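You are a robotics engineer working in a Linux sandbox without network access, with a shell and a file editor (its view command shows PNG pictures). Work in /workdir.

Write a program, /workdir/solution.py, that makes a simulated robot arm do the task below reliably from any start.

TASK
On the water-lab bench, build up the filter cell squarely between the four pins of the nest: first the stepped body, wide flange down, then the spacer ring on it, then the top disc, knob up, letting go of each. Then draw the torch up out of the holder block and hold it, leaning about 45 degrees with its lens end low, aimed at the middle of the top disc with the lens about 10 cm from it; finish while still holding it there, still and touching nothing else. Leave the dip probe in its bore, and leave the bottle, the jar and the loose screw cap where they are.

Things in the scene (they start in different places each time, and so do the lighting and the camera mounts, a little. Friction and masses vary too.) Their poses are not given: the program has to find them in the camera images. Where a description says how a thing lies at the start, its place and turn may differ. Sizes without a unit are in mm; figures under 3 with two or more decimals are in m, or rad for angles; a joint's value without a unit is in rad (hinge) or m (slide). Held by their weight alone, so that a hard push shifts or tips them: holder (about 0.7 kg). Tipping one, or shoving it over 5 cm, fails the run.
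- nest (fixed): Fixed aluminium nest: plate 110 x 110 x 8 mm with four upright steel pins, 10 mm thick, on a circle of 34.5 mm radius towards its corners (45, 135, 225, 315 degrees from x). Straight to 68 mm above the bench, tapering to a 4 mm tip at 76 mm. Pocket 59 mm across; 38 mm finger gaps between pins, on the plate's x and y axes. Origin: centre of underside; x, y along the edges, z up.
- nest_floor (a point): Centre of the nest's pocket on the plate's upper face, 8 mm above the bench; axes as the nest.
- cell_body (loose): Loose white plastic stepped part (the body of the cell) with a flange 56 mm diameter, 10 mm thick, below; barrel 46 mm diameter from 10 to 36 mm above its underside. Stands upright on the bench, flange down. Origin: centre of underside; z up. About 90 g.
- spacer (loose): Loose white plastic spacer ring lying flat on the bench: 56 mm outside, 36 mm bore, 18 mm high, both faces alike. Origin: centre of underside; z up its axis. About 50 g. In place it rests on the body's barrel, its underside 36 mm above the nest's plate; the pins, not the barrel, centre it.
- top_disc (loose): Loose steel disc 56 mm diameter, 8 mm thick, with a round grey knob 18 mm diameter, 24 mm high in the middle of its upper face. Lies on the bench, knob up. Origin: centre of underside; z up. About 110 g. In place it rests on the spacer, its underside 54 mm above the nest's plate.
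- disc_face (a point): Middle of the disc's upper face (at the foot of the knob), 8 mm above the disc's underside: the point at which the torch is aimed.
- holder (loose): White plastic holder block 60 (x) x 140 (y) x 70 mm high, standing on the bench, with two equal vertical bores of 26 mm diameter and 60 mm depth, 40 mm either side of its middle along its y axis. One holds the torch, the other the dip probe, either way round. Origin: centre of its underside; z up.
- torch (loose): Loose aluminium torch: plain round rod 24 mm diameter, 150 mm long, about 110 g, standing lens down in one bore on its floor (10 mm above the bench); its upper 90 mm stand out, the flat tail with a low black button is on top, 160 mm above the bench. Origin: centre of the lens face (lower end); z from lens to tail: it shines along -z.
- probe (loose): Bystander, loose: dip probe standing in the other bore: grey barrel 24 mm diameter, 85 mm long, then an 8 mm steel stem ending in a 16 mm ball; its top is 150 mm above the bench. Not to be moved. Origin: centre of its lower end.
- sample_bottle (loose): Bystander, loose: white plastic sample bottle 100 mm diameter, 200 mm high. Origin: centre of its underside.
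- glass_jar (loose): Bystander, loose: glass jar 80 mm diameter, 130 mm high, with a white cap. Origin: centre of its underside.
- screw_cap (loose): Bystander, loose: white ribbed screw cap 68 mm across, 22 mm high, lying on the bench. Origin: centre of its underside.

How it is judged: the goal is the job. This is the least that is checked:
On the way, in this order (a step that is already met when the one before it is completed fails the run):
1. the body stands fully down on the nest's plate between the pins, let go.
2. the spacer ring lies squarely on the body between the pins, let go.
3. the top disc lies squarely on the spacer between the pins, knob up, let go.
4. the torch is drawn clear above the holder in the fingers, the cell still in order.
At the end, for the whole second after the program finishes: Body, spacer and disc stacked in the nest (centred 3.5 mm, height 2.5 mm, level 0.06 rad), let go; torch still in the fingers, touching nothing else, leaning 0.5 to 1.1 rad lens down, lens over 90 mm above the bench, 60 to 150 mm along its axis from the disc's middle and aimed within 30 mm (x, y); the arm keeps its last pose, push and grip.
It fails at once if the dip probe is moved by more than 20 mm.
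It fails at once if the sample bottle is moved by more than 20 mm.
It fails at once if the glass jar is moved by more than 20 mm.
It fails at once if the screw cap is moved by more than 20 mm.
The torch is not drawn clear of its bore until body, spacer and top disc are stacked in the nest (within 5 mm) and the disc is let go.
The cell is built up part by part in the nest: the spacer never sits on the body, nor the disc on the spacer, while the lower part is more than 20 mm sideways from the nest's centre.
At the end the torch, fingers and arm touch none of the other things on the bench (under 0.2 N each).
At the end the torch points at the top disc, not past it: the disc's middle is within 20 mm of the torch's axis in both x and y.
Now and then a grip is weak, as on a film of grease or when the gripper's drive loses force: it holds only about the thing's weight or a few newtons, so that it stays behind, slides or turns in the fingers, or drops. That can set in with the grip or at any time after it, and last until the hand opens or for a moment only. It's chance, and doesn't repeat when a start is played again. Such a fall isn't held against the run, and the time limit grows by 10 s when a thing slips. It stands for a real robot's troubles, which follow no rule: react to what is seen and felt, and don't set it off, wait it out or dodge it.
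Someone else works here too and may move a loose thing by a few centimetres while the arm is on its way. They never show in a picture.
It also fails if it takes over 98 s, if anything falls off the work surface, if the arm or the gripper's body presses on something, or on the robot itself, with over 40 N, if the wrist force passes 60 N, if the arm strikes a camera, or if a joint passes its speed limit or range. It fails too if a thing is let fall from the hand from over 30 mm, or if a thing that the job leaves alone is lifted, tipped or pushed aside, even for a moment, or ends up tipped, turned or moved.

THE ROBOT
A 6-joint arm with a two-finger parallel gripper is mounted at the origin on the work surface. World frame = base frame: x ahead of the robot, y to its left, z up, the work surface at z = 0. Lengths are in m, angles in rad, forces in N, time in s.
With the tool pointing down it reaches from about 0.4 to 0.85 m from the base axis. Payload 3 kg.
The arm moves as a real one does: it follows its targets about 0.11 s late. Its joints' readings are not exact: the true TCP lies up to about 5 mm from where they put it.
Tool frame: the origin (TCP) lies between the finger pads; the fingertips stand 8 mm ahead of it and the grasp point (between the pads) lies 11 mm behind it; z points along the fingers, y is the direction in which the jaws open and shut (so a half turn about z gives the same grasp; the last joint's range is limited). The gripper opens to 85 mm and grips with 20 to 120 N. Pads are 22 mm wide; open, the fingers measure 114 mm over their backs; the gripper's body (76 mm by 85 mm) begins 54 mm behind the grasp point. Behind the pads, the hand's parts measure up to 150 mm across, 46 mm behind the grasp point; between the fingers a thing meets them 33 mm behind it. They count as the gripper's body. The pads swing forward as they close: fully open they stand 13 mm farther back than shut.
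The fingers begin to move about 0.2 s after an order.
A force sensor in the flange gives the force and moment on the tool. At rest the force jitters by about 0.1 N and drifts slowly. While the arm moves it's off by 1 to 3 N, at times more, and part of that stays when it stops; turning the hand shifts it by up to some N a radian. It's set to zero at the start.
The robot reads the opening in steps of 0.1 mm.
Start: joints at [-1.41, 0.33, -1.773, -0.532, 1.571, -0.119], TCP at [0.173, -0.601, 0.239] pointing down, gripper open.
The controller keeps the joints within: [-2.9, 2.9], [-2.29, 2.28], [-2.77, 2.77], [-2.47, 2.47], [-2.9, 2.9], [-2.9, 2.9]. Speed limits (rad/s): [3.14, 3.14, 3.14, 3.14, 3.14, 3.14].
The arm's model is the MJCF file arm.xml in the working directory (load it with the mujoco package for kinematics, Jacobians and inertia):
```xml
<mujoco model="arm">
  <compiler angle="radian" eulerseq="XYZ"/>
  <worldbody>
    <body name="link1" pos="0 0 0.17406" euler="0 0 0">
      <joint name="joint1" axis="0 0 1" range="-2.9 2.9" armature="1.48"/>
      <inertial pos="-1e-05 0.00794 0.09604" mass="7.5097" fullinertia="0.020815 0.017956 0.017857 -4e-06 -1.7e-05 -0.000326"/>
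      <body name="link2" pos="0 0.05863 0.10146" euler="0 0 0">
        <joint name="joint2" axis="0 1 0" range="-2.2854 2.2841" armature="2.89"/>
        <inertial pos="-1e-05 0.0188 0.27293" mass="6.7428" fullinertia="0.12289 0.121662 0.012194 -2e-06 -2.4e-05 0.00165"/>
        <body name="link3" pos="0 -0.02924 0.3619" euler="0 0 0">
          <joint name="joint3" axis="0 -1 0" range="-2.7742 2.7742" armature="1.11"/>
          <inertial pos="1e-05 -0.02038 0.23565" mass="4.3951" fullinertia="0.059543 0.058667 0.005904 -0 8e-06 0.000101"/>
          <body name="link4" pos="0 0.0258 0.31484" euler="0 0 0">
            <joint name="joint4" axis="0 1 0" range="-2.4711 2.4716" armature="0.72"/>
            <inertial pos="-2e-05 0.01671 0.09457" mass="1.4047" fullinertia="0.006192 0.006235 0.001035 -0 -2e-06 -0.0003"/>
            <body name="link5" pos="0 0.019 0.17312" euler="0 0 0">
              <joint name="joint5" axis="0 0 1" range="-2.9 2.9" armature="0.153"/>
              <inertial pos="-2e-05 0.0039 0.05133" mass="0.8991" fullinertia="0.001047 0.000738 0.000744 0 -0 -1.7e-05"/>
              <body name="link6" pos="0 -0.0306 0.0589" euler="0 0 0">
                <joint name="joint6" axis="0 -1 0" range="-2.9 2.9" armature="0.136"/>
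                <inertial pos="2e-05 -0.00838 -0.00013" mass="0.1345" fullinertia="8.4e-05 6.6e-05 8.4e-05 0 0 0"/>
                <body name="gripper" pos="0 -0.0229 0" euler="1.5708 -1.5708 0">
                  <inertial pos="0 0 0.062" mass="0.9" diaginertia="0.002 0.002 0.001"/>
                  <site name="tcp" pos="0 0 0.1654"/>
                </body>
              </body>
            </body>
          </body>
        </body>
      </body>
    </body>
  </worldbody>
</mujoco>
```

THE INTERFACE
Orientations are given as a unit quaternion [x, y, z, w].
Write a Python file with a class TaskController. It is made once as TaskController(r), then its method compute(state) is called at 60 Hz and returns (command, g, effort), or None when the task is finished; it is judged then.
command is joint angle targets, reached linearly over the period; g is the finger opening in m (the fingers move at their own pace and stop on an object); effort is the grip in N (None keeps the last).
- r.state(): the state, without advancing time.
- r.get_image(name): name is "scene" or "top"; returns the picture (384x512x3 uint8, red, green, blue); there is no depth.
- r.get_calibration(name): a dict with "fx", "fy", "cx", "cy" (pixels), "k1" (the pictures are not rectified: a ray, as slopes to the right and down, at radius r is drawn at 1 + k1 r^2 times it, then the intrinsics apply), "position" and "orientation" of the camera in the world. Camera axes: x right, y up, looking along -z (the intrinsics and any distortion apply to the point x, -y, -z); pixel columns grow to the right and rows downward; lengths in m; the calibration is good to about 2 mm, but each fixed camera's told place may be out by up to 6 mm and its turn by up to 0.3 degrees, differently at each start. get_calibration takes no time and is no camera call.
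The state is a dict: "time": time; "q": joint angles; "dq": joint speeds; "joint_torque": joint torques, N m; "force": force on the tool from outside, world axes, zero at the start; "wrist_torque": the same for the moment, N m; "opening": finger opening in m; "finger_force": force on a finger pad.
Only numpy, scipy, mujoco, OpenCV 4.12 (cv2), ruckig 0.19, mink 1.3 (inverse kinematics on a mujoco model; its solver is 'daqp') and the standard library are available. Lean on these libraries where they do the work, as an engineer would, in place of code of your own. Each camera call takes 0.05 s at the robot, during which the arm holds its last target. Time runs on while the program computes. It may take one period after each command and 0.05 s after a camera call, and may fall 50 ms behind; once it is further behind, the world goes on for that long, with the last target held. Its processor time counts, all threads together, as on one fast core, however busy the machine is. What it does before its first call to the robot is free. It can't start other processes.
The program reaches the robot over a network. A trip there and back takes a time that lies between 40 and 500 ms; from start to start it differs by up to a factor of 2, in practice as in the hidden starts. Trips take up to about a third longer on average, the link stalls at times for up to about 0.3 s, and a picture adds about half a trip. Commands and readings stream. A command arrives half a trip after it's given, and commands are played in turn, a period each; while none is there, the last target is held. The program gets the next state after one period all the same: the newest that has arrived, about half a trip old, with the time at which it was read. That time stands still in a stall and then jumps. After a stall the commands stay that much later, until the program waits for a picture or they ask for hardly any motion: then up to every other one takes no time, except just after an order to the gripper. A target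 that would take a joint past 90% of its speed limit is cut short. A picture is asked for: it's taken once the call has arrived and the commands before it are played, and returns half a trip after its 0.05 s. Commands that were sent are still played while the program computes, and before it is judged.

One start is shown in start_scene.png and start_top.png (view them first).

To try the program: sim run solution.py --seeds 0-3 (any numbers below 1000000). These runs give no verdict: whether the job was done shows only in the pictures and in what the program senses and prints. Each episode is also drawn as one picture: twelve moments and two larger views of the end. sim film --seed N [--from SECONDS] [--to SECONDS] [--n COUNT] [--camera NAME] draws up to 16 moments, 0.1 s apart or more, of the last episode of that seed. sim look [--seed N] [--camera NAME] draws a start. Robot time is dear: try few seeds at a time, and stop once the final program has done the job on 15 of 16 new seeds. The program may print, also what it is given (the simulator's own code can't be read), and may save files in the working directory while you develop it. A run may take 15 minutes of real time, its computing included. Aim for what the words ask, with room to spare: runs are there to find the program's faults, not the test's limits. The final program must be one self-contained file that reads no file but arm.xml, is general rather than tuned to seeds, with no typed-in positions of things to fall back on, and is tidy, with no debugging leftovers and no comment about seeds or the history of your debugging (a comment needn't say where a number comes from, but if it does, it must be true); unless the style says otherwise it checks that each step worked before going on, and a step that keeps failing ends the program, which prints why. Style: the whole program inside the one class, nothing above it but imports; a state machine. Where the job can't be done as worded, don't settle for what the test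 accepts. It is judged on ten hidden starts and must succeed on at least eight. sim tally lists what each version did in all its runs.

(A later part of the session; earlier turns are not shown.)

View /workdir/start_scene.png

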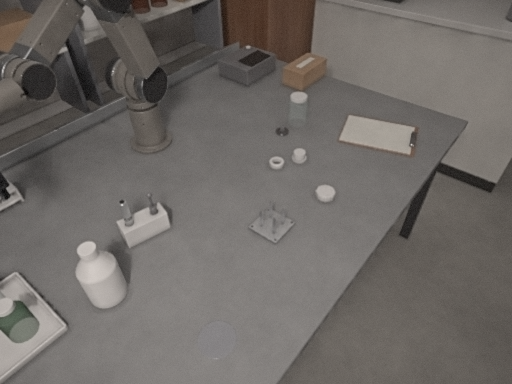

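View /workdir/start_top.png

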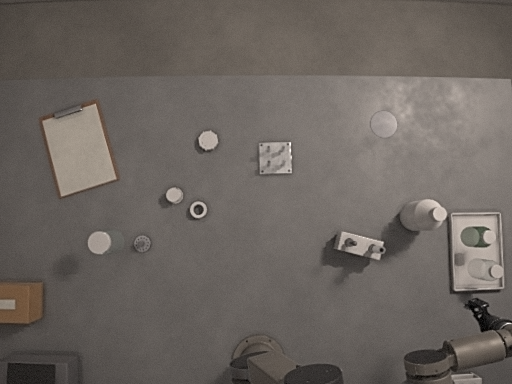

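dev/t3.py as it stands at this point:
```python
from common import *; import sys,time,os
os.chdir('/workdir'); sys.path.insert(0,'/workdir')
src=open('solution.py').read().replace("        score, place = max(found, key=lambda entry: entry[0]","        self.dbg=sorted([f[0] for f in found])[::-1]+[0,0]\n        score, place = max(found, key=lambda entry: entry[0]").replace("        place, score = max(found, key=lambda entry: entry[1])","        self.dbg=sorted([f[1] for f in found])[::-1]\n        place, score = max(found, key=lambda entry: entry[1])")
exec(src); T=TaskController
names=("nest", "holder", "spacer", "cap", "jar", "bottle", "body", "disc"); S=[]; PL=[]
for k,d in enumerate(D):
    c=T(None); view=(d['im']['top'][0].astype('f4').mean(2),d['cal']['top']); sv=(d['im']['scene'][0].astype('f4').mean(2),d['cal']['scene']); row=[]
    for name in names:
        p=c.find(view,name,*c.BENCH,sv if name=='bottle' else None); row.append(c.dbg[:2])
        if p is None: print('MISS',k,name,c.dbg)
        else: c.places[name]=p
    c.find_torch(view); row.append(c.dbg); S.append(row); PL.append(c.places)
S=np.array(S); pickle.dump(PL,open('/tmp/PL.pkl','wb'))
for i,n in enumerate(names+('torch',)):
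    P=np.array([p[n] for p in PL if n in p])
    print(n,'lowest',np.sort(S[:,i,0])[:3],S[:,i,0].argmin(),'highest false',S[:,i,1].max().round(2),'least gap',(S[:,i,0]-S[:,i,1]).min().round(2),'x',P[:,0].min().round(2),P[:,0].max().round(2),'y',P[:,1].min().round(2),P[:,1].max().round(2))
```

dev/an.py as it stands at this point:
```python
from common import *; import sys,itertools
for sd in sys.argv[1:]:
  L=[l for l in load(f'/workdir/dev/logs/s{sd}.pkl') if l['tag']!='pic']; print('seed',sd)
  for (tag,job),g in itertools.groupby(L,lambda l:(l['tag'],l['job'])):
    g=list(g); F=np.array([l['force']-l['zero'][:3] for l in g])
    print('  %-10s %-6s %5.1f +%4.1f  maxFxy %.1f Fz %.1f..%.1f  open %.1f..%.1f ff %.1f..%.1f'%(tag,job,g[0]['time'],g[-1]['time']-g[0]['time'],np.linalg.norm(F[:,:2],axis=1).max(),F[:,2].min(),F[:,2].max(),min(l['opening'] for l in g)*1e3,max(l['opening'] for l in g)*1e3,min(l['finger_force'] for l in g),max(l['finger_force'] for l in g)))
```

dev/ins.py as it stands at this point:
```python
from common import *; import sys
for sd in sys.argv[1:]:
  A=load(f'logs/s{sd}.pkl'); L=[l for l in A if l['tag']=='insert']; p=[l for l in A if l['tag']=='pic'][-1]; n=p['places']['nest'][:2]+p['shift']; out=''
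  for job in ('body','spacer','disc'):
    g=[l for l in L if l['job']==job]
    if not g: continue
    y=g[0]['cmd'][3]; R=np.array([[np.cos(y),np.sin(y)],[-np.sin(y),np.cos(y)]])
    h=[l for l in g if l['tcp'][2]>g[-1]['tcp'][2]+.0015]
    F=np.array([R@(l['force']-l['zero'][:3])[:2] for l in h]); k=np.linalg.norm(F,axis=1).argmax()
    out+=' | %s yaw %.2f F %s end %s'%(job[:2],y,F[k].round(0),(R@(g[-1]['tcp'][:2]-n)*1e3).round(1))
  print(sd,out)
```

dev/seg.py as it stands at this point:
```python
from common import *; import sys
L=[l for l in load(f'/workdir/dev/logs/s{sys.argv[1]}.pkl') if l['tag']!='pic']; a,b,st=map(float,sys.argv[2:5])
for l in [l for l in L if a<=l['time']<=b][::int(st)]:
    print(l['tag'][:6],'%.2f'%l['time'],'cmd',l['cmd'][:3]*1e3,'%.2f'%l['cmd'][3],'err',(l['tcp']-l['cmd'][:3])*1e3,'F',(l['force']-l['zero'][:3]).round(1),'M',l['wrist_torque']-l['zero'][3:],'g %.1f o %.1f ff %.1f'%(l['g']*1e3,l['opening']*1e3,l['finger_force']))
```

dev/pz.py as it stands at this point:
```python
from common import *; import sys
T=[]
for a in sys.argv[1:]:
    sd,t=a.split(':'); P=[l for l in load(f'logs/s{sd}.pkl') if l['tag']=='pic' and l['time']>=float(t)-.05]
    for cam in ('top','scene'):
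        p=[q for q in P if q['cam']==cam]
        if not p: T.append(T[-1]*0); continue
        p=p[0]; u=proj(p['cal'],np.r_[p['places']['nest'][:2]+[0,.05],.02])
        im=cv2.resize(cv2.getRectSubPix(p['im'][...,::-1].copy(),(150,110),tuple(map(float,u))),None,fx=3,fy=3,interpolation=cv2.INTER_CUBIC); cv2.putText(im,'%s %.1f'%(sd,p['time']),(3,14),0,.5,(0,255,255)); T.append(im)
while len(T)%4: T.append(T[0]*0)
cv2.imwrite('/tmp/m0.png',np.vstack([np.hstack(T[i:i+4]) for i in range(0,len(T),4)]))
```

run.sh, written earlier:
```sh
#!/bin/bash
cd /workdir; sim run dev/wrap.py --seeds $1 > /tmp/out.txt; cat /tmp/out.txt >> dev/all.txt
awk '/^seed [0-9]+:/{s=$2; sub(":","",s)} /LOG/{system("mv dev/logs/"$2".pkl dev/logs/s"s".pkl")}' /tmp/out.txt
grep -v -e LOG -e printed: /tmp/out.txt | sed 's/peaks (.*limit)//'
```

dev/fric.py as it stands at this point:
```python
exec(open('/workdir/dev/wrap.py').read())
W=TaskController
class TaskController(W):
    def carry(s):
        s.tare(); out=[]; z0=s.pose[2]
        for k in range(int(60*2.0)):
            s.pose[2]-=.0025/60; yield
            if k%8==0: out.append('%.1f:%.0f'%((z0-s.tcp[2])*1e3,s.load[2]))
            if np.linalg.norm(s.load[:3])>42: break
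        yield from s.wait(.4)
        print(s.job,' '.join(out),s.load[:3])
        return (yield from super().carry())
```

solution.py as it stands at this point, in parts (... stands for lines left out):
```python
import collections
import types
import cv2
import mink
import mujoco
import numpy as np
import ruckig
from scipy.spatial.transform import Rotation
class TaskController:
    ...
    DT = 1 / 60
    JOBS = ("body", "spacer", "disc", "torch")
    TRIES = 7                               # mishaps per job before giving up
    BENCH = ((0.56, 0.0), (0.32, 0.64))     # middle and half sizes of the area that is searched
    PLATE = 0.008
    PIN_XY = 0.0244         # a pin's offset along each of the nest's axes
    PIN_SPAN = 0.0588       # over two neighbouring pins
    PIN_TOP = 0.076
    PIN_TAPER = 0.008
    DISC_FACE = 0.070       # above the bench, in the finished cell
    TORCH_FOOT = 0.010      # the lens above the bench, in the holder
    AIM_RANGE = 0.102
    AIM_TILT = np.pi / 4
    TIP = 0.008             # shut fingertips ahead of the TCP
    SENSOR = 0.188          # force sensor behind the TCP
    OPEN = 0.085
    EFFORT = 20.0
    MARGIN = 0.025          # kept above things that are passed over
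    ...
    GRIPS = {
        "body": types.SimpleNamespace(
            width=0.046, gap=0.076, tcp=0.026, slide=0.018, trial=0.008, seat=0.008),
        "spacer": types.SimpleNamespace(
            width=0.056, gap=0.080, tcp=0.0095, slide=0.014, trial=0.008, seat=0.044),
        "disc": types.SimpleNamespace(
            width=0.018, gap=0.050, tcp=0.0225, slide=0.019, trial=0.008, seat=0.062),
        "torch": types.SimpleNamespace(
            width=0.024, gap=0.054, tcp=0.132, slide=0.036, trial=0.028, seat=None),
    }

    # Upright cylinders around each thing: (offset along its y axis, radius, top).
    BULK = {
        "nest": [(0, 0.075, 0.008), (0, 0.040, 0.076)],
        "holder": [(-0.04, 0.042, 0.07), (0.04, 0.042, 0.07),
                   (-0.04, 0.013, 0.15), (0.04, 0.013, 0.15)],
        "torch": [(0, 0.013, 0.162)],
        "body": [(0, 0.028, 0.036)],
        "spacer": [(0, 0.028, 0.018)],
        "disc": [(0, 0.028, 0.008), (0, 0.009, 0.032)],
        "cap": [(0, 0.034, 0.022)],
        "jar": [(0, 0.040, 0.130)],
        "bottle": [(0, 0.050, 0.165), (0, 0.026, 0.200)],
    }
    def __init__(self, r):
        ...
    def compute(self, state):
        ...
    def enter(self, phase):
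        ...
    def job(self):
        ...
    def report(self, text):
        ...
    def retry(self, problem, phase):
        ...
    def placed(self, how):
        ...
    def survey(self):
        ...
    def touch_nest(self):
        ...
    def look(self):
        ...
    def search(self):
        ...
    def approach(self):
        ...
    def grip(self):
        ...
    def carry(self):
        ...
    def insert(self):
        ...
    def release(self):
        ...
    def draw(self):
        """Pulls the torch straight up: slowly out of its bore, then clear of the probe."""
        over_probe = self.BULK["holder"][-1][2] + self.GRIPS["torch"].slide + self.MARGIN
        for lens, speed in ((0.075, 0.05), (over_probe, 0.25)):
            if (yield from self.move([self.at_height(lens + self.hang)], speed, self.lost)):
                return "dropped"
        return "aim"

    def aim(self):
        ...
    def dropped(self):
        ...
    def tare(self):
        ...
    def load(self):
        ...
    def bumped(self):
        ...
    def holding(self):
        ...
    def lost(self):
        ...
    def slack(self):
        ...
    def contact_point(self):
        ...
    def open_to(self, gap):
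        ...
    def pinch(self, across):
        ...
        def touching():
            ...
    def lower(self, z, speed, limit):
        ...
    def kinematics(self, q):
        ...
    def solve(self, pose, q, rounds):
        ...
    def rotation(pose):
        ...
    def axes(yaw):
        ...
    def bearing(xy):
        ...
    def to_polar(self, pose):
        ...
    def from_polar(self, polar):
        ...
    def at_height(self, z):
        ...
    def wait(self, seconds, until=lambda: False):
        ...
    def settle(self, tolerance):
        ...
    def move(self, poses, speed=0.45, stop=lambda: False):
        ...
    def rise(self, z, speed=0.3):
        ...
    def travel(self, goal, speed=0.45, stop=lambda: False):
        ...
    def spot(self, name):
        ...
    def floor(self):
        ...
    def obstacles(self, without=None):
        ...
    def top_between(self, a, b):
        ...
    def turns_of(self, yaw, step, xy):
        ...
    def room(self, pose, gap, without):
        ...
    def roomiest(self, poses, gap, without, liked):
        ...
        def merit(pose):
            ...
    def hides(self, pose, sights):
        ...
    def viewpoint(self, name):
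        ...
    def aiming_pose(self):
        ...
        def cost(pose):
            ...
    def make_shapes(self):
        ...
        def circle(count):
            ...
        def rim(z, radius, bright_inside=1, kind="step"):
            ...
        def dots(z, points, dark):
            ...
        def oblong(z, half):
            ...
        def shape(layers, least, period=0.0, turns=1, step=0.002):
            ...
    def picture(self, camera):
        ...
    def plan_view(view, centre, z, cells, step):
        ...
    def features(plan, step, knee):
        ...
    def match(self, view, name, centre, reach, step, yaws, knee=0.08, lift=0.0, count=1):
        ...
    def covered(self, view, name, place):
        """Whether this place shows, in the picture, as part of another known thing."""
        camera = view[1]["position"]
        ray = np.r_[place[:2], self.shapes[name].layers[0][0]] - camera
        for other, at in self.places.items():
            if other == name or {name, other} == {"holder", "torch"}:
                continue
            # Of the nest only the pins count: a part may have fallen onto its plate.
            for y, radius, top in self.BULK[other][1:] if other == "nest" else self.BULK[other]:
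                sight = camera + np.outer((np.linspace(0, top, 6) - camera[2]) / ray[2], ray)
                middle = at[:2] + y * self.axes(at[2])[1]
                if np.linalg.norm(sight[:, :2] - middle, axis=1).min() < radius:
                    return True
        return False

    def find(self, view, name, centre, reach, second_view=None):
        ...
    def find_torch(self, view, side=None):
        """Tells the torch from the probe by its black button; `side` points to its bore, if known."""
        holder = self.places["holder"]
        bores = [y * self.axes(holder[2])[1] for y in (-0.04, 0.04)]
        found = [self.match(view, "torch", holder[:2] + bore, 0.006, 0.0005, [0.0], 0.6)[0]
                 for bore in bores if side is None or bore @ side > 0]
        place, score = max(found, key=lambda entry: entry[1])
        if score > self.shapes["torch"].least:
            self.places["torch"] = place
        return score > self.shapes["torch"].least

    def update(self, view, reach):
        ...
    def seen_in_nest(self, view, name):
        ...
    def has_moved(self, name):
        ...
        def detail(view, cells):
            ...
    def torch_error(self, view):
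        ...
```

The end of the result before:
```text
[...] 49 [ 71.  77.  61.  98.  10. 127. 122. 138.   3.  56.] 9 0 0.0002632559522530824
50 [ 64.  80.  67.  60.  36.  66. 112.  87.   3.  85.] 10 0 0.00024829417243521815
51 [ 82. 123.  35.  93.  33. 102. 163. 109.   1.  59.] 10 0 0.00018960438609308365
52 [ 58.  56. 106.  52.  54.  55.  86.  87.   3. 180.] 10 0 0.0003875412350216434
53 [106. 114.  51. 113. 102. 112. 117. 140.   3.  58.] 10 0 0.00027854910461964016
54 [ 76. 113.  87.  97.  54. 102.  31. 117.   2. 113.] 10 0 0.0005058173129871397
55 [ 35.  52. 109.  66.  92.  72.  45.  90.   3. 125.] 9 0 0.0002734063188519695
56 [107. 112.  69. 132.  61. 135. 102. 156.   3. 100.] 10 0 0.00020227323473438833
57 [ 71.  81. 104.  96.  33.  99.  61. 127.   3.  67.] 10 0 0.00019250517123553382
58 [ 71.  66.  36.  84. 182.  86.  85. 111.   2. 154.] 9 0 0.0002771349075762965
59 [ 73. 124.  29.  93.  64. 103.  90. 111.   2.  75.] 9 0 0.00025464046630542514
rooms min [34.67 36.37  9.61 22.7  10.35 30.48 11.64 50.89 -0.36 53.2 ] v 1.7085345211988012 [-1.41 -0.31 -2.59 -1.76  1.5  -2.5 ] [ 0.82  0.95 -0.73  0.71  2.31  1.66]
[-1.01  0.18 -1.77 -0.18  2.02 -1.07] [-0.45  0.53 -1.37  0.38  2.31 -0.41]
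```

```bash
cd /workdir; python - <<'E'
s=open('solution.py').read()
def rep(a,b):
    global s
    assert a in s,a
    s=s.replace(a,b)
rep('''        "holder": [(-0.04, 0.042, 0.07), (0.04, 0.042, 0.07),
                   (-0.04, 0.013, 0.15), (0.04, 0.013, 0.15)],
        "torch": [(0, 0.013, 0.162)],
''','''        "holder": [(-0.04, 0.042, 0.070), (0.04, 0.042, 0.070)],
        "torch": [(0, 0.013, 0.162)],
        "probe": [(0, 0.013, 0.150)],
''')
rep('self.BULK["holder"][-1][2]','self.BULK["probe"][0][2]')
rep('if other == name or {name, other} == {"holder", "torch"}:','if other == name or name == "holder" and other in ("torch", "probe"):')
rep('''        if score > self.shapes["torch"].least:
            self.places["torch"] = place
        return score > self.shapes["torch"].least
''','''        if score < self.shapes["torch"].least:
            return False
        self.places.update(torch=place, probe=2 * holder - place)
        return True
''')
open('solution.py','w').write(s)
E
cd dev; python t3.py | grep -e MISS -e torch; python t7.py
```

```text
torch lowest [0.45 0.57 0.57] 25 highest false 0.5 least gap 0.26 x 0.4 0.67 y -0.46 -0.11
0 [154. 184.  78. 159.  32. 162.  81. 174.  47.  70.] 10 0 0.00022542205960592943
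1 [ 63.  68.  42.  51.  75.  57. 116.  80.  35.  77.] 10 0 0.00033044864676113814
2 [ 58. 105.  49.  79. 167.  89.  99.  95.  50.  56.] 10 0 0.00024312989064751128
3 [ 61.  77.  31.  91. 116.  97.  51. 108.  46.  53.] 10 0 0.0002335486985845497
4 [ 91. 153. 111. 124.  62. 131. 103. 142.  50.  74.] 9 0 0.00017809697952942636
5 [ 91. 107.  51. 128.  32. 131. 168. 145.  35. 135.] 10 0 0.0002387597629835946
6 [100.  85.  32. 101.  74. 101.  42. 128.  50.  87.] 10 0 0.00025688105528344317
7 [ 99.  48.  55.  70.  42. 166. 111. 176.  49.  83.] 9 0 0.0002576050029007597
8 [ 70.  73. 134.  92.  59.  95.  76. 132.  44. 172.] 10 0 0.0003087390034674886
9 [149. 130.  32. 136.  25. 138. 166. 165.  50. 172.] 10 0 0.000197274265802579
10 [41. 88. 10. 62. 66. 68. 88. 81. 50. 81.] 10 0 0.00021377984271023776
11 [ 70.  96. 142. 109.  61. 115. 173. 175.  50.  77.] 10 0 0.0005239162284277998
12 [ 54.  78.  53.  65.  48.  70. 138.  94.  50. 155.] 10 0 0.0002351304328358307
13 [ 47.  72.  56.  85.  69.  91. 137. 102.  30. 126.] 10 0 0.00023174725500717746
14 [173. 169.  30. 150.  85. 152. 223. 168.  30. 108.] 9 0 0.00025996786781651266
15 [ 59.  68. 103.  49.  55.  56. 142.  78.  30.  86.] 10 0 0.0003453374206692775
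16 [124. 141. 137. 159.  34. 164. 174. 190.  50. 118.] 10 0 0.0002221526458383569
17 [125.  83.  59. 106. 147. 144.  68. 167.  35. 180.] 10 0 0.00022619045375064112
18 [ 43.  51.  37.  69.  73.  73. 119.  95.  50. 180.] 9 0 0.0002374524325322449
19 [128. 136.  80. 158.  53. 167.  64. 179.  50.  74.] 10 0 0.0002090375927370066
20 [105.  90.  70.  68.  28.  74. 185.  93.  31. 130.] 10 0 0.00017690426410674735
21 [ 87.  71.  57.  86.  30.  92.  48. 114.  50.  98.] 10 0 0.00048292505230626044
22 [127. 128.  71. 106. 136. 109.  82. 127.  49.  77.] 10 0 0.0003702459231521404
23 [100. 131.  90. 116. 115. 125.  70. 135.  50.  87.] 10 0 0.0005511131823793958
24 [ 56.  86.  36.  72.  23. 193. 115. 209.  40.  85.] 10 0 0.0002549550966225398
25 [ 96.  39.  85.  41.  30.  47. 204. 135.  46.  69.] 9 0 0.00023189439915604986
26 [ 53.  63. 107.  60.  20.  65.  42.  72.  50.  68.] 10 0 0.0002475444940460994
27 [ 59. 117.  67.  85. 143.  95. 149.  99.  50.  82.] 10 0 0.00026517856800098406
28 [137. 152.  32. 134.  54. 137. 139. 151.  48. 106.] 10 0 0.0002652930152118074
29 [ 77.  69.  86.  87. 157.  88.  50. 114.  42. 180.] 10 0 0.0002592512350995784
30 [ 62.  62.  82.  82.  36.  84. 155. 108.  45. 153.] 10 0 0.0002470893639695329
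31 [144. 149. 100. 145.  36. 147. 210. 164.  43. 111.] 10 0 0.00028472656311212134
32 [ 48.  71.  49.  91.  55. 162. 145. 176.  50.  70.] 10 0 0.0001690781103077637
33 [ 82.  36.  94.  23.  36.  30. 202.  51.  33. 139.] 10 0 0.00017493828654896256
34 [102. 125.  30. 135.  92. 168. 163. 182.  48. 100.] 10 0 0.00019320467013858925
35 [ 42.  50.  47.  32.  88.  41.  63.  60.  49. 133.] 10 0 0.00034246218942698286
36 [ 90. 133.  32. 119. 125. 127.  32. 136.  50.  96.] 10 0 0.00023724112395510645
37 [166. 133.  66. 152.  76. 153. 129. 177.  50.  86.] 10 0 0.0002764278375593263
38 [ 58.  54. 104.  40.  60.  48. 157.  71.  33. 125.] 9 0 0.000380149187152734
39 [ 86.  57.  55.  80.  74. 126. 130. 153.  50. 180.] 9 0 0.00020645147184901618
40 [148. 159. 123. 145.  78. 148. 138. 163.  32.  72.] 10 0 0.00042653534752297147
41 [161. 127. 130. 149.  96. 185. 130. 202.  28. 175.] 10 0 0.0002775514818622557
42 [127.  71.  50.  86.  70.  88.  12. 156.  30. 114.] 10 0 0.00027249550776592456
43 [ 39.  58.  31.  73. 146.  79. 156.  95.  45. 148.] 9 0 0.00031844442343501923
44 [ 97. 104.  61. 126.  34. 128.  87. 152.  31. 155.] 10 0 0.00020426233160230137
45 [ 85. 104.  31. 125. 100. 128. 208. 140.  45.  71.] 10 0 0.000286149009561086
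46 [ 87. 150.  67. 121.  93. 129. 141. 138.  50.  91.] 9 0 0.00025516839818549126
47 [162. 168.  57. 187.  61. 190. 114. 211.  50. 119.] 10 0 0.0001982201229850945
48 [ 88.  66.  31.  76.  72.  77. 122. 107.  31. 180.] 9 0 0.0004305653971887264
49 [ 71.  77.  61.  98.  10. 127. 122. 138.  50.  56.] 9 0 0.0002632559522530824
50 [ 64.  80.  67.  60.  36.  66. 112.  87.  49.  94.] 10 0 0.00024829417243521815
51 [ 82. 123.  35.  93.  33. 102. 163. 109.  40.  73.] 10 0 0.00018960438609308365
52 [ 58.  56. 106.  52.  54.  55.  86.  87.  33. 180.] 10 0 0.0003875412350216434
53 [106. 114.  51. 113. 102. 112. 117. 140.  50.  84.] 10 0 0.00027854910461964016
54 [ 76. 113.  87.  97.  54. 102.  31. 117.  41. 126.] 10 0 0.0005058173129871397
55 [ 35.  52. 109.  66.  92.  72.  45.  90.  50. 171.] 9 0 0.0002734063188519695
56 [107. 112.  69. 132.  61. 135. 102. 156.  49. 156.] 10 0 0.00020227323473438833
57 [ 71.  81. 104.  96.  33.  99.  61. 127.  50.  67.] 10 0 0.00019250517123553382
58 [ 71.  66.  36.  84. 182.  86.  85. 111.  40. 155.] 9 0 0.0002771349075762965
59 [ 73. 124.  29.  93.  64. 103.  90. 111.  50.  76.] 9 0 0.00025464046630542514
rooms min [34.67 36.37  9.61 22.7  10.35 30.48 11.64 50.89 28.43 53.2 ] v 1.7085345211988012 [-1.41 -0.31 -2.59 -1.76  1.49 -2.5 ] [ 0.82  0.95 -0.73  0.71  2.31  1.66]
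[-1.01  0.18 -1.77 -0.18  2.02 -1.07] [-0.45  0.53 -1.37  0.38  2.31 -0.41]
```

```bash
cd /workdir; cat > dev/off.py <<'E'
exec(open('/workdir/dev/wrap.py').read())
W=TaskController
class TaskController(W):
    def carry(s):
        nxt=yield from super().carry()
        if nxt=='insert':
            o={'body':(.005,.005),'spacer':(-.0045,0),'disc':(.001,-.0045)}[s.job]
            yield from s.move([s.pose+np.r_[np.array(o)@s.axes(s.pose[3]),0,0,0]],.05); yield from s.settle(.001)
        return nxt
    def approach(s):
        if s.job=='torch': s.GRIPS['torch'].tcp=.148
        return (yield from super().approach())
    def draw(s):
        s.hang=.122
        return (yield from super().draw())
    def report(s,t):
        Base.report(s,t)
        if 'aimed' in t: print(s.torch_error(s.picture('top')), np.linalg.norm(s.tcp-np.r_[s.spot('nest'),.07])-.138)
E
dev/run.sh 23 dev/off.py; cd dev; python an.py 23 | grep -e insert -e release; python ins.py 23
```

```text
seed 23: ran (50.85 s, 0.43 s of it while the program computed)
  : {'wrist_N': 42.08, 'joint_speed': 0.51}; upsets: ['cell_body was moved 27 mm at 8.8 s']
     15.0 s  the nest is felt [0.8 7.5] mm from where seen
     27.7 s  the body has caught on a pin; trying again
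     31.1 s  the body has caught on a pin; trying again
     32.9 s  the body has caught on a pin; trying again
     41.5 s  body set down +7.9 mm from its expected height
     42.8 s  the body is let go in the nest
     44.4 s  cannot see the body in the nest; trying again
     49.2 s  giving up: the body is nowhere to be seen the right way up
seed 23 drawn, picture: /workdir/pics/film_85_23.png
1 run
  insert     body    24.0 +17.5  maxFxy 27.1 Fz -14.9..17.2  open 45.2..45.2 ff 20.5..49.2
  release    body    41.5 + 1.2  maxFxy 14.0 Fz 0.0..15.0  open 45.2..60.1 ff 0.0..36.4
23  | bo yaw 1.18 F [-3. 27.] end [-3.1 -0.6]
```

```bash
cd /workdir/dev; python seg.py 23 25 42 12 | cut -c8-; python pz.py 23:43 23:45
```

View /tmp/m0.png

```text
25.00 cmd [683.06 -57.49 106.21] 1.18 err [0.16 0.07 3.05] F [-0.   1.   0.8] M [-0.01  0.02 -0.02] g 0.0 o 45.2 ff 20.7
25.20 cmd [683.06 -57.49 103.81] 1.18 err [-0.1  -0.14  2.65] F [0.4 0.5 0.1] M [-0.01  0.01 -0.02] g 0.0 o 45.2 ff 20.7
25.41 cmd [683.06 -57.49 102.01] 1.18 err [-0.05 -0.14  2.11] F [0.  0.7 0.7] M [-0.01  0.01 -0.02] g 0.0 o 45.2 ff 20.7
25.61 cmd [683.06 -57.49 100.41] 1.18 err [-0.02 -0.16  1.82] F [-0.3  0.6  1.2] M [-0.03  0.03 -0.01] g 0.0 o 45.2 ff 20.7
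25.80 cmd [683.06 -57.49  98.81] 1.18 err [ 0.04 -0.17  2.04] F [-0.6  0.5  1.7] M [-0.06  0.06 -0.  ] g 0.0 o 45.2 ff 20.5
26.01 cmd [683.06 -57.49 100.29] 1.18 err [ 0.55 -0.31 -0.28] F [-3.5 -1.7 11.2] M [-0.27  0.85  0.09] g 0.0 o 45.2 ff 21.3
26.21 cmd [685.27 -59.51 104.15] 1.18 err [-1.5   1.69 -4.26] F [-2.9 -2.  11.3] M [-0.21  0.66  0.09] g 0.0 o 45.2 ff 21.3
26.38 cmd [685.27 -59.51 104.15] 1.18 err [-2.21  1.84 -5.06] F [-1.3 -1.4 12.7] M [-0.09  0.45  0.05] g 0.0 o 45.2 ff 21.7
26.61 cmd [685.27 -59.51 104.15] 1.18 err [-2.26  1.85 -5.15] F [-3.2 -1.1 13.2] M [0.04 0.85 0.09] g 0.0 o 45.2 ff 21.8
26.80 cmd [685.27 -59.51 104.15] 1.18 err [-2.26  1.85 -5.15] F [-3.2 -1.1 13.3] M [0.04 0.84 0.09] g 0.0 o 45.2 ff 21.8
27.01 cmd [685.27 -59.51 104.15] 1.18 err [-2.26  1.85 -5.15] F [-3.2 -1.1 13.1] M [0.04 0.84 0.08] g 0.0 o 45.2 ff 21.8
27.21 cmd [685.27 -59.51 104.15] 1.18 err [-2.26  1.85 -5.15] F [-3.5 -1.  13.1] M [0.04 0.84 0.09] g 0.0 o 45.2 ff 21.8
27.40 cmd [685.27 -59.51 104.15] 1.18 err [-2.26  1.85 -5.15] F [-3.2 -0.8 13.2] M [0.04 0.85 0.1 ] g 0.0 o 45.2 ff 21.8
27.60 cmd [685.27 -59.51 104.15] 1.18 err [-2.26  1.85 -5.15] F [-3.1 -1.  13.2] M [0.04 0.85 0.09] g 0.0 o 45.2 ff 21.8
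27.81 cmd [685.27 -59.51 102.94] 1.18 err [-2.26  1.85 -3.94] F [ 0.1 -0.1  0.1] M [ 0.    0.01 -0.  ] g 0.0 o 45.2 ff 21.8
28.01 cmd [685.27 -59.51 101.34] 1.18 err [-2.26  1.85 -2.34] F [-0.1  0.2 -0.2] M [-0.    0.   -0.01] g 0.0 o 45.2 ff 21.8
28.20 cmd [685.27 -59.51  99.74] 1.18 err [-2.26  1.85 -0.74] F [-0.1 -0.3  0.1] M [-0.01 -0.   -0.  ] g 0.0 o 45.2 ff 21.8
28.39 cmd [685.27 -59.51  98.14] 1.18 err [-2.24  1.78  0.39] F [-0.3 -3.9  4.3] M [-0.73  0.13  0.06] g 0.0 o 45.2 ff 22.4
28.61 cmd [685.27 -59.51  96.54] 1.18 err [-1.8   1.59  0.83] F [ 1.9 -5.1  4.1] M [-1.07 -0.37  0.01] g 0.0 o 45.2 ff 23.7
28.80 cmd [685.27 -59.51  94.94] 1.18 err [-1.55  1.42  1.2 ] F [ 1.9 -5.8  3.8] M [-1.16 -0.35  0.03] g 0.0 o 45.2 ff 25.3
29.01 cmd [685.29 -59.67  90.71] 1.18 err [-1.3   1.43  4.09] F [ 2.8 -6.9  3. ] M [-1.32 -0.68 -0.04] g 0.0 o 45.2 ff 27.8
29.19 cmd [685.38 -59.99  84.71] 1.18 err [-0.84  1.45  7.75] F [ 2.7 -8.4  7.3] M [-1.65 -0.5   0.04] g 0.0 o 45.2 ff 33.3
29.41 cmd [685.37 -61.03  90.  ] 1.18 err [-0.15  2.13 -3.09] F [-7.3 -9.1 15. ] M [-1.63  1.41  0.02] g 0.0 o 45.2 ff 45.1
29.59 cmd [685.42 -63.8   91.9 ] 1.18 err [-0.2   4.42 -5.95] F [  4.9 -13.2   5.3] M [-2.58 -0.87  0.05] g 0.0 o 45.2 ff 44.2
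29.81 cmd [685.42 -63.8   91.9 ] 1.18 err [-1.35  4.75 -5.59] F [ 4.1 -7.7  0.6] M [-1.55 -0.71  0.  ] g 0.0 o 45.2 ff 42.3
30.01 cmd [685.42 -63.8   91.9 ] 1.18 err [-1.42  4.76 -5.6 ] F [ 3.2 -7.5  0.9] M [-1.55 -0.58  0.02] g 0.0 o 45.2 ff 42.5
30.19 cmd [685.42 -63.8   91.9 ] 1.18 err [-1.43  4.76 -5.6 ] F [ 3.2 -7.7  0.9] M [-1.55 -0.58  0.03] g 0.0 o 45.2 ff 42.5
30.40 cmd [685.42 -63.8   91.9 ] 1.18 err [-1.43  4.76 -5.6 ] F [ 2.9 -7.4  1. ] M [-1.54 -0.57  0.02] g 0.0 o 45.2 ff 42.5
30.61 cmd [685.42 -63.8   91.9 ] 1.18 err [-1.43  4.76 -5.6 ] F [ 2.8 -7.4  1. ] M [-1.54 -0.57  0.02] g 0.0 o 45.2 ff 42.5
30.80 cmd [685.42 -63.8   91.9 ] 1.18 err [-1.43  4.76 -5.6 ] F [ 2.9 -7.6  0.9] M [-1.54 -0.59  0.02] g 0.0 o 45.2 ff 42.5
31.01 cmd [685.42 -63.8   91.9 ] 1.18 err [-1.43  4.76 -5.6 ] F [ 3.4 -7.9  1.1] M [-1.54 -0.57  0.02] g 0.0 o 45.2 ff 42.5
31.19 cmd [685.42 -63.8   87.9 ] 1.18 err [-1.43  4.76 -1.6 ] F [-0.1  0.2  0.1] M [ 0.01 -0.01 -0.  ] g 0.0 o 45.2 ff 42.5
31.41 cmd [685.42 -63.8   81.9 ] 1.18 err [-1.43  4.76  4.4 ] F [ 0.4 -0.   0.1] M [-0. -0. -0.] g 0.0 o 45.2 ff 42.5
31.60 cmd [684.7  -64.02  85.12] 1.18 err [ 0.3   3.76 -1.28] F [-10.7  -6.   12.8] M [-0.86  2.18  0.25] g 0.0 o 45.2 ff 45.3
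31.81 cmd [684.43 -66.98  88.24] 1.18 err [ 0.61  5.24 -6.27] F [-5.9 -7.9 -0.2] M [-1.47  1.03  0.18] g 0.0 o 45.2 ff 38.9
32.00 cmd [684.43 -66.98  88.24] 1.18 err [-0.6   4.92 -5.56] F [  0.1   9.4 -14. ] M [ 1.49 -0.29 -0.15] g 0.0 o 45.2 ff 34.5
32.21 cmd [684.43 -66.98  88.24] 1.18 err [-0.88  2.36 -2.81] F [ -0.5  10.  -14.5] M [ 1.5  -0.3  -0.14] g 0.0 o 45.2 ff 34.5
32.40 cmd [684.43 -66.98  88.24] 1.18 err [-0.94  0.76 -1.53] F [  0.2   9.4 -14.3] M [ 1.5  -0.28 -0.13] g 0.0 o 45.2 ff 34.5
32.61 cmd [684.43 -66.98  88.24] 1.18 err [-0.99  0.26 -1.13] F [ -0.2   9.2 -14.4] M [ 1.5  -0.28 -0.12] g 0.0 o 45.2 ff 34.5
32.81 cmd [684.43 -66.98  88.24] 1.18 err [-1.02  0.19 -1.04] F [ -0.4   9.1 -14.1] M [ 1.48 -0.28 -0.12] g 0.0 o 45.2 ff 34.5
33.00 cmd [684.43 -66.98  85.24] 1.18 err [-0.28  0.04  2.7 ] F [ 0.1  0.  -0. ] M [-0.01  0.    0.  ] g 0.0 o 45.2 ff 34.5
33.20 cmd [684.43 -66.98  80.24] 1.18 err [-0.18  0.03  7.79] F [0.2 0.2 0.2] M [ 0.01 -0.   -0.  ] g 0.0 o 45.2 ff 34.5
33.41 cmd [684.43 -66.98  76.24] 1.18 err [ 0.74 -0.16  7.51] F [ 0.1  0.2 -0.2] M [ 0.    0.   -0.02] g 0.0 o 45.2 ff 34.5
33.61 cmd [684.43 -66.98  70.74] 1.18 err [ 1.02 -0.22  7.57] F [1.  0.7 0.8] M [ 0.01  0.03 -0.03] g 0.0 o 45.2 ff 34.5
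33.81 cmd [684.08 -67.21  65.74] 1.18 err [ 1.74 -0.78  7.18] F [-11.2  -7.2   9.2] M [-1.33  2.01 -0.07] g 0.0 o 45.2 ff 36.8
34.01 cmd [683.78 -67.26  62.24] 1.18 err [ 2.1  -0.48  5.87] F [-26.1   7.   14.7] M [ 1.    4.93 -0.16] g 0.0 o 45.2 ff 36.7
34.21 cmd [683.47 -67.15  62.24] 1.18 err [ 2.03 -0.29  1.97] F [-13.8   5.3   5.5] M [ 0.83  2.65 -0.08] g 0.0 o 45.2 ff 35.0
34.41 cmd [683.39 -67.12  56.24] 1.18 err [ 2.23 -0.78  7.71] F [-8.3 -2.8  3.5] M [-0.72  1.65 -0.12] g 0.0 o 45.2 ff 35.4
34.60 cmd [683.24 -67.11  52.21] 1.18 err [ 2.17 -0.27  7.07] F [-12.3   7.    7.6] M [1.23 2.29 0.01] g 0.0 o 45.2 ff 35.7
34.81 cmd [682.96 -66.94  51.88] 1.18 err [ 2.33 -0.29  2.79] F [-10.1   7.9   5.1] M [ 1.26  1.96 -0.09] g 0.0 o 45.2 ff 34.9
35.00 cmd [682.79 -66.76  50.71] 1.18 err [ 2.31 -0.35  3.03] F [-4.   6.1  1.8] M [ 1.22  1.09 -0.03] g 0.0 o 45.2 ff 34.6
35.20 cmd [682.73 -66.7   50.04] 1.18 err [ 2.49 -0.43  3.13] F [-10.4   8.1   9.8] M [ 1.38  2.03 -0.07] g 0.0 o 45.2 ff 35.5
35.40 cmd [682.73 -66.7   49.71] 1.18 err [ 2.52 -0.43  3.03] F [-11.    8.6  10.3] M [ 1.45  2.02 -0.06] g 0.0 o 45.2 ff 35.7
35.60 cmd [682.73 -66.7   49.21] 1.18 err [ 2.52 -0.42  3.09] F [-10.6   8.8   9.5] M [ 1.45  1.94 -0.04] g 0.0 o 45.2 ff 35.7
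35.81 cmd [682.73 -66.7   48.71] 1.18 err [ 2.52 -0.42  3.16] F [-9.6  7.7  8.9] M [ 1.44  1.8  -0.02] g 0.0 o 45.2 ff 35.5
36.01 cmd [682.73 -66.7   48.38] 1.18 err [ 2.51 -0.42  3.06] F [-10.2   8.4   9. ] M [ 1.43  1.87 -0.06] g 0.0 o 45.2 ff 35.7
36.20 cmd [682.73 -66.7   47.88] 1.18 err [ 2.51 -0.42  3.13] F [-8.9  8.   8.5] M [ 1.42  1.79 -0.04] g 0.0 o 45.2 ff 35.5
36.41 cmd [682.73 -66.7   47.38] 1.18 err [ 2.49 -0.42  3.13] F [-8.8  7.9  9. ] M [ 1.4   1.71 -0.04] g 0.0 o 45.2 ff 35.5
36.59 cmd [682.73 -66.7   47.04] 1.18 err [ 2.49 -0.42  3.07] F [-9.3  8.2  9.5] M [ 1.39  1.75 -0.05] g 0.0 o 45.2 ff 35.6
36.80 cmd [682.73 -66.7   46.54] 1.18 err [ 2.49 -0.42  3.12] F [-8.8  8.2  8.9] M [ 1.4   1.72 -0.05] g 0.0 o 45.2 ff 35.5
37.01 cmd [682.73 -66.7   46.04] 1.18 err [ 2.47 -0.42  3.13] F [-8.   7.9  9. ] M [ 1.38  1.67 -0.04] g 0.0 o 45.2 ff 35.5
37.21 cmd [682.73 -66.7   45.54] 1.18 err [ 2.46 -0.42  3.13] F [-7.9  7.8  9.1] M [ 1.35  1.55 -0.04] g 0.0 o 45.2 ff 35.4
37.24 cmd [682.73 -66.7   45.54] 1.18 err [ 2.46 -0.41  3.05] F [-8.5  8.1  9.4] M [ 1.37  1.68 -0.04] g 0.0 o 45.2 ff 35.6
37.61 cmd [682.67 -66.64  45.04] 1.18 err [ 2.5  -0.47  3.03] F [-7.8  8.3  9.3] M [ 1.36  1.5  -0.05] g 0.0 o 45.2 ff 35.4
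37.79 cmd [682.67 -66.64  44.54] 1.18 err [ 2.5  -0.47  3.08] F [-7.6  7.8  8.5] M [ 1.35  1.47 -0.04] g 0.0 o 45.2 ff 35.4
38.00 cmd [682.67 -66.64  44.04] 1.18 err [ 2.5  -0.47  3.1 ] F [-7.2  7.8  8.2] M [ 1.34  1.45 -0.03] g 0.0 o 45.2 ff 35.4
38.18 cmd [682.67 -66.64  43.71] 1.18 err [ 2.51 -0.48  3.07] F [-8.3  8.   9.3] M [ 1.36  1.62 -0.04] g 0.0 o 45.2 ff 35.5
38.41 cmd [682.67 -66.64  43.21] 1.18 err [ 2.49 -0.47  3.04] F [-7.2  7.9  9.3] M [ 1.33  1.45 -0.04] g 0.0 o 45.2 ff 35.4
38.61 cmd [682.67 -66.64  42.71] 1.18 err [ 2.48 -0.47  3.08] F [-7.1  7.7  9.6] M [ 1.32  1.42 -0.04] g 0.0 o 45.2 ff 35.4
38.81 cmd [682.61 -66.58  42.21] 1.18 err [ 2.53 -0.53  3.14] F [-7.4  8.1  9.7] M [ 1.3   1.44 -0.05] g 0.0 o 45.2 ff 35.5
39.01 cmd [682.61 -66.58  41.88] 1.18 err [ 2.54 -0.53  3.07] F [-7.4  8.2  9.4] M [ 1.34  1.46 -0.04] g 0.0 o 45.2 ff 35.5
39.20 cmd [682.56 -66.51  41.54] 1.18 err [ 2.58 -0.6   3.05] F [-7.   8.3  9.5] M [ 1.33  1.44 -0.06] g 0.0 o 45.2 ff 35.5
39.40 cmd [682.56 -66.51  41.04] 1.18 err [ 2.58 -0.6   3.16] F [-7.3  8.5  9.6] M [ 1.34  1.47 -0.06] g 0.0 o 45.2 ff 35.5
39.61 cmd [682.56 -66.51  40.71] 1.18 err [ 2.58 -0.59  3.09] F [-7.2  8.6  9.8] M [ 1.32  1.41 -0.05] g 0.0 o 45.2 ff 35.5
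39.73 cmd [682.56 -66.51  40.54] 1.18 err [ 2.58 -0.59  3.04] F [-7.4  8.5 10.1] M [ 1.31  1.4  -0.05] g 0.0 o 45.2 ff 35.5
40.00 cmd [682.56 -66.51  40.38] 1.18 err [ 2.54 -0.59  2.79] F [-5.6  7.4  7.9] M [ 1.28  1.1  -0.03] g 0.0 o 45.2 ff 35.2
40.21 cmd [682.56 -66.51  40.04] 1.18 err [ 2.53 -0.58  3.07] F [-5.2  7.5  7.5] M [ 1.28  1.06 -0.04] g 0.0 o 45.2 ff 35.2
40.41 cmd [682.56 -66.51  41.72] 1.18 err [ 2.51 -0.59  0.95] F [-5.2  7.1  8.4] M [ 1.2   1.18 -0.04] g 0.0 o 45.2 ff 35.2
40.59 cmd [682.56 -66.51  39.72] 1.18 err [ 2.5  -0.58  2.93] F [-4.8  7.1  5.6] M [ 1.2   1.04 -0.03] g 0.0 o 45.2 ff 34.8
40.81 cmd [682.56 -66.51  42.23] 1.18 err [ 2.49 -0.58  0.3 ] F [-3.3  6.9 10.8] M [ 1.15  0.8  -0.05] g 0.0 o 45.2 ff 35.5
41.01 cmd [682.56 -66.51  41.27] 1.18 err [ 2.51 -0.58  0.95] F [-5.   7.3  7.2] M [ 1.24  1.15 -0.04] g 0.0 o 45.2 ff 35.1
41.21 cmd [682.56 -66.51  39.27] 1.18 err [ 2.51 -0.58  2.95] F [-4.9  7.2  7.3] M [ 1.23  1.16 -0.06] g 0.0 o 45.2 ff 35.1
41.40 cmd [682.56 -66.51  39.1 ] 1.18 err [ 2.51 -0.58  3.12] F [-5.1  7.5  7.3] M [ 1.24  1.17 -0.05] g 0.0 o 45.2 ff 35.1
41.53 cmd [682.56 -66.51  41.87] 1.18 err [ 2.58 -0.59  0.19] F [-10.9   8.7  15. ] M [ 1.45  2.25 -0.09] g 60.0 o 45.2 ff 36.4
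41.81 cmd [682.56 -66.51  41.87] 1.18 err [ 2.6  -0.6   0.15] F [-9.5  8.7 13.5] M [ 1.46  2.01 -0.07] g 60.0 o 45.2 ff 36.1
```

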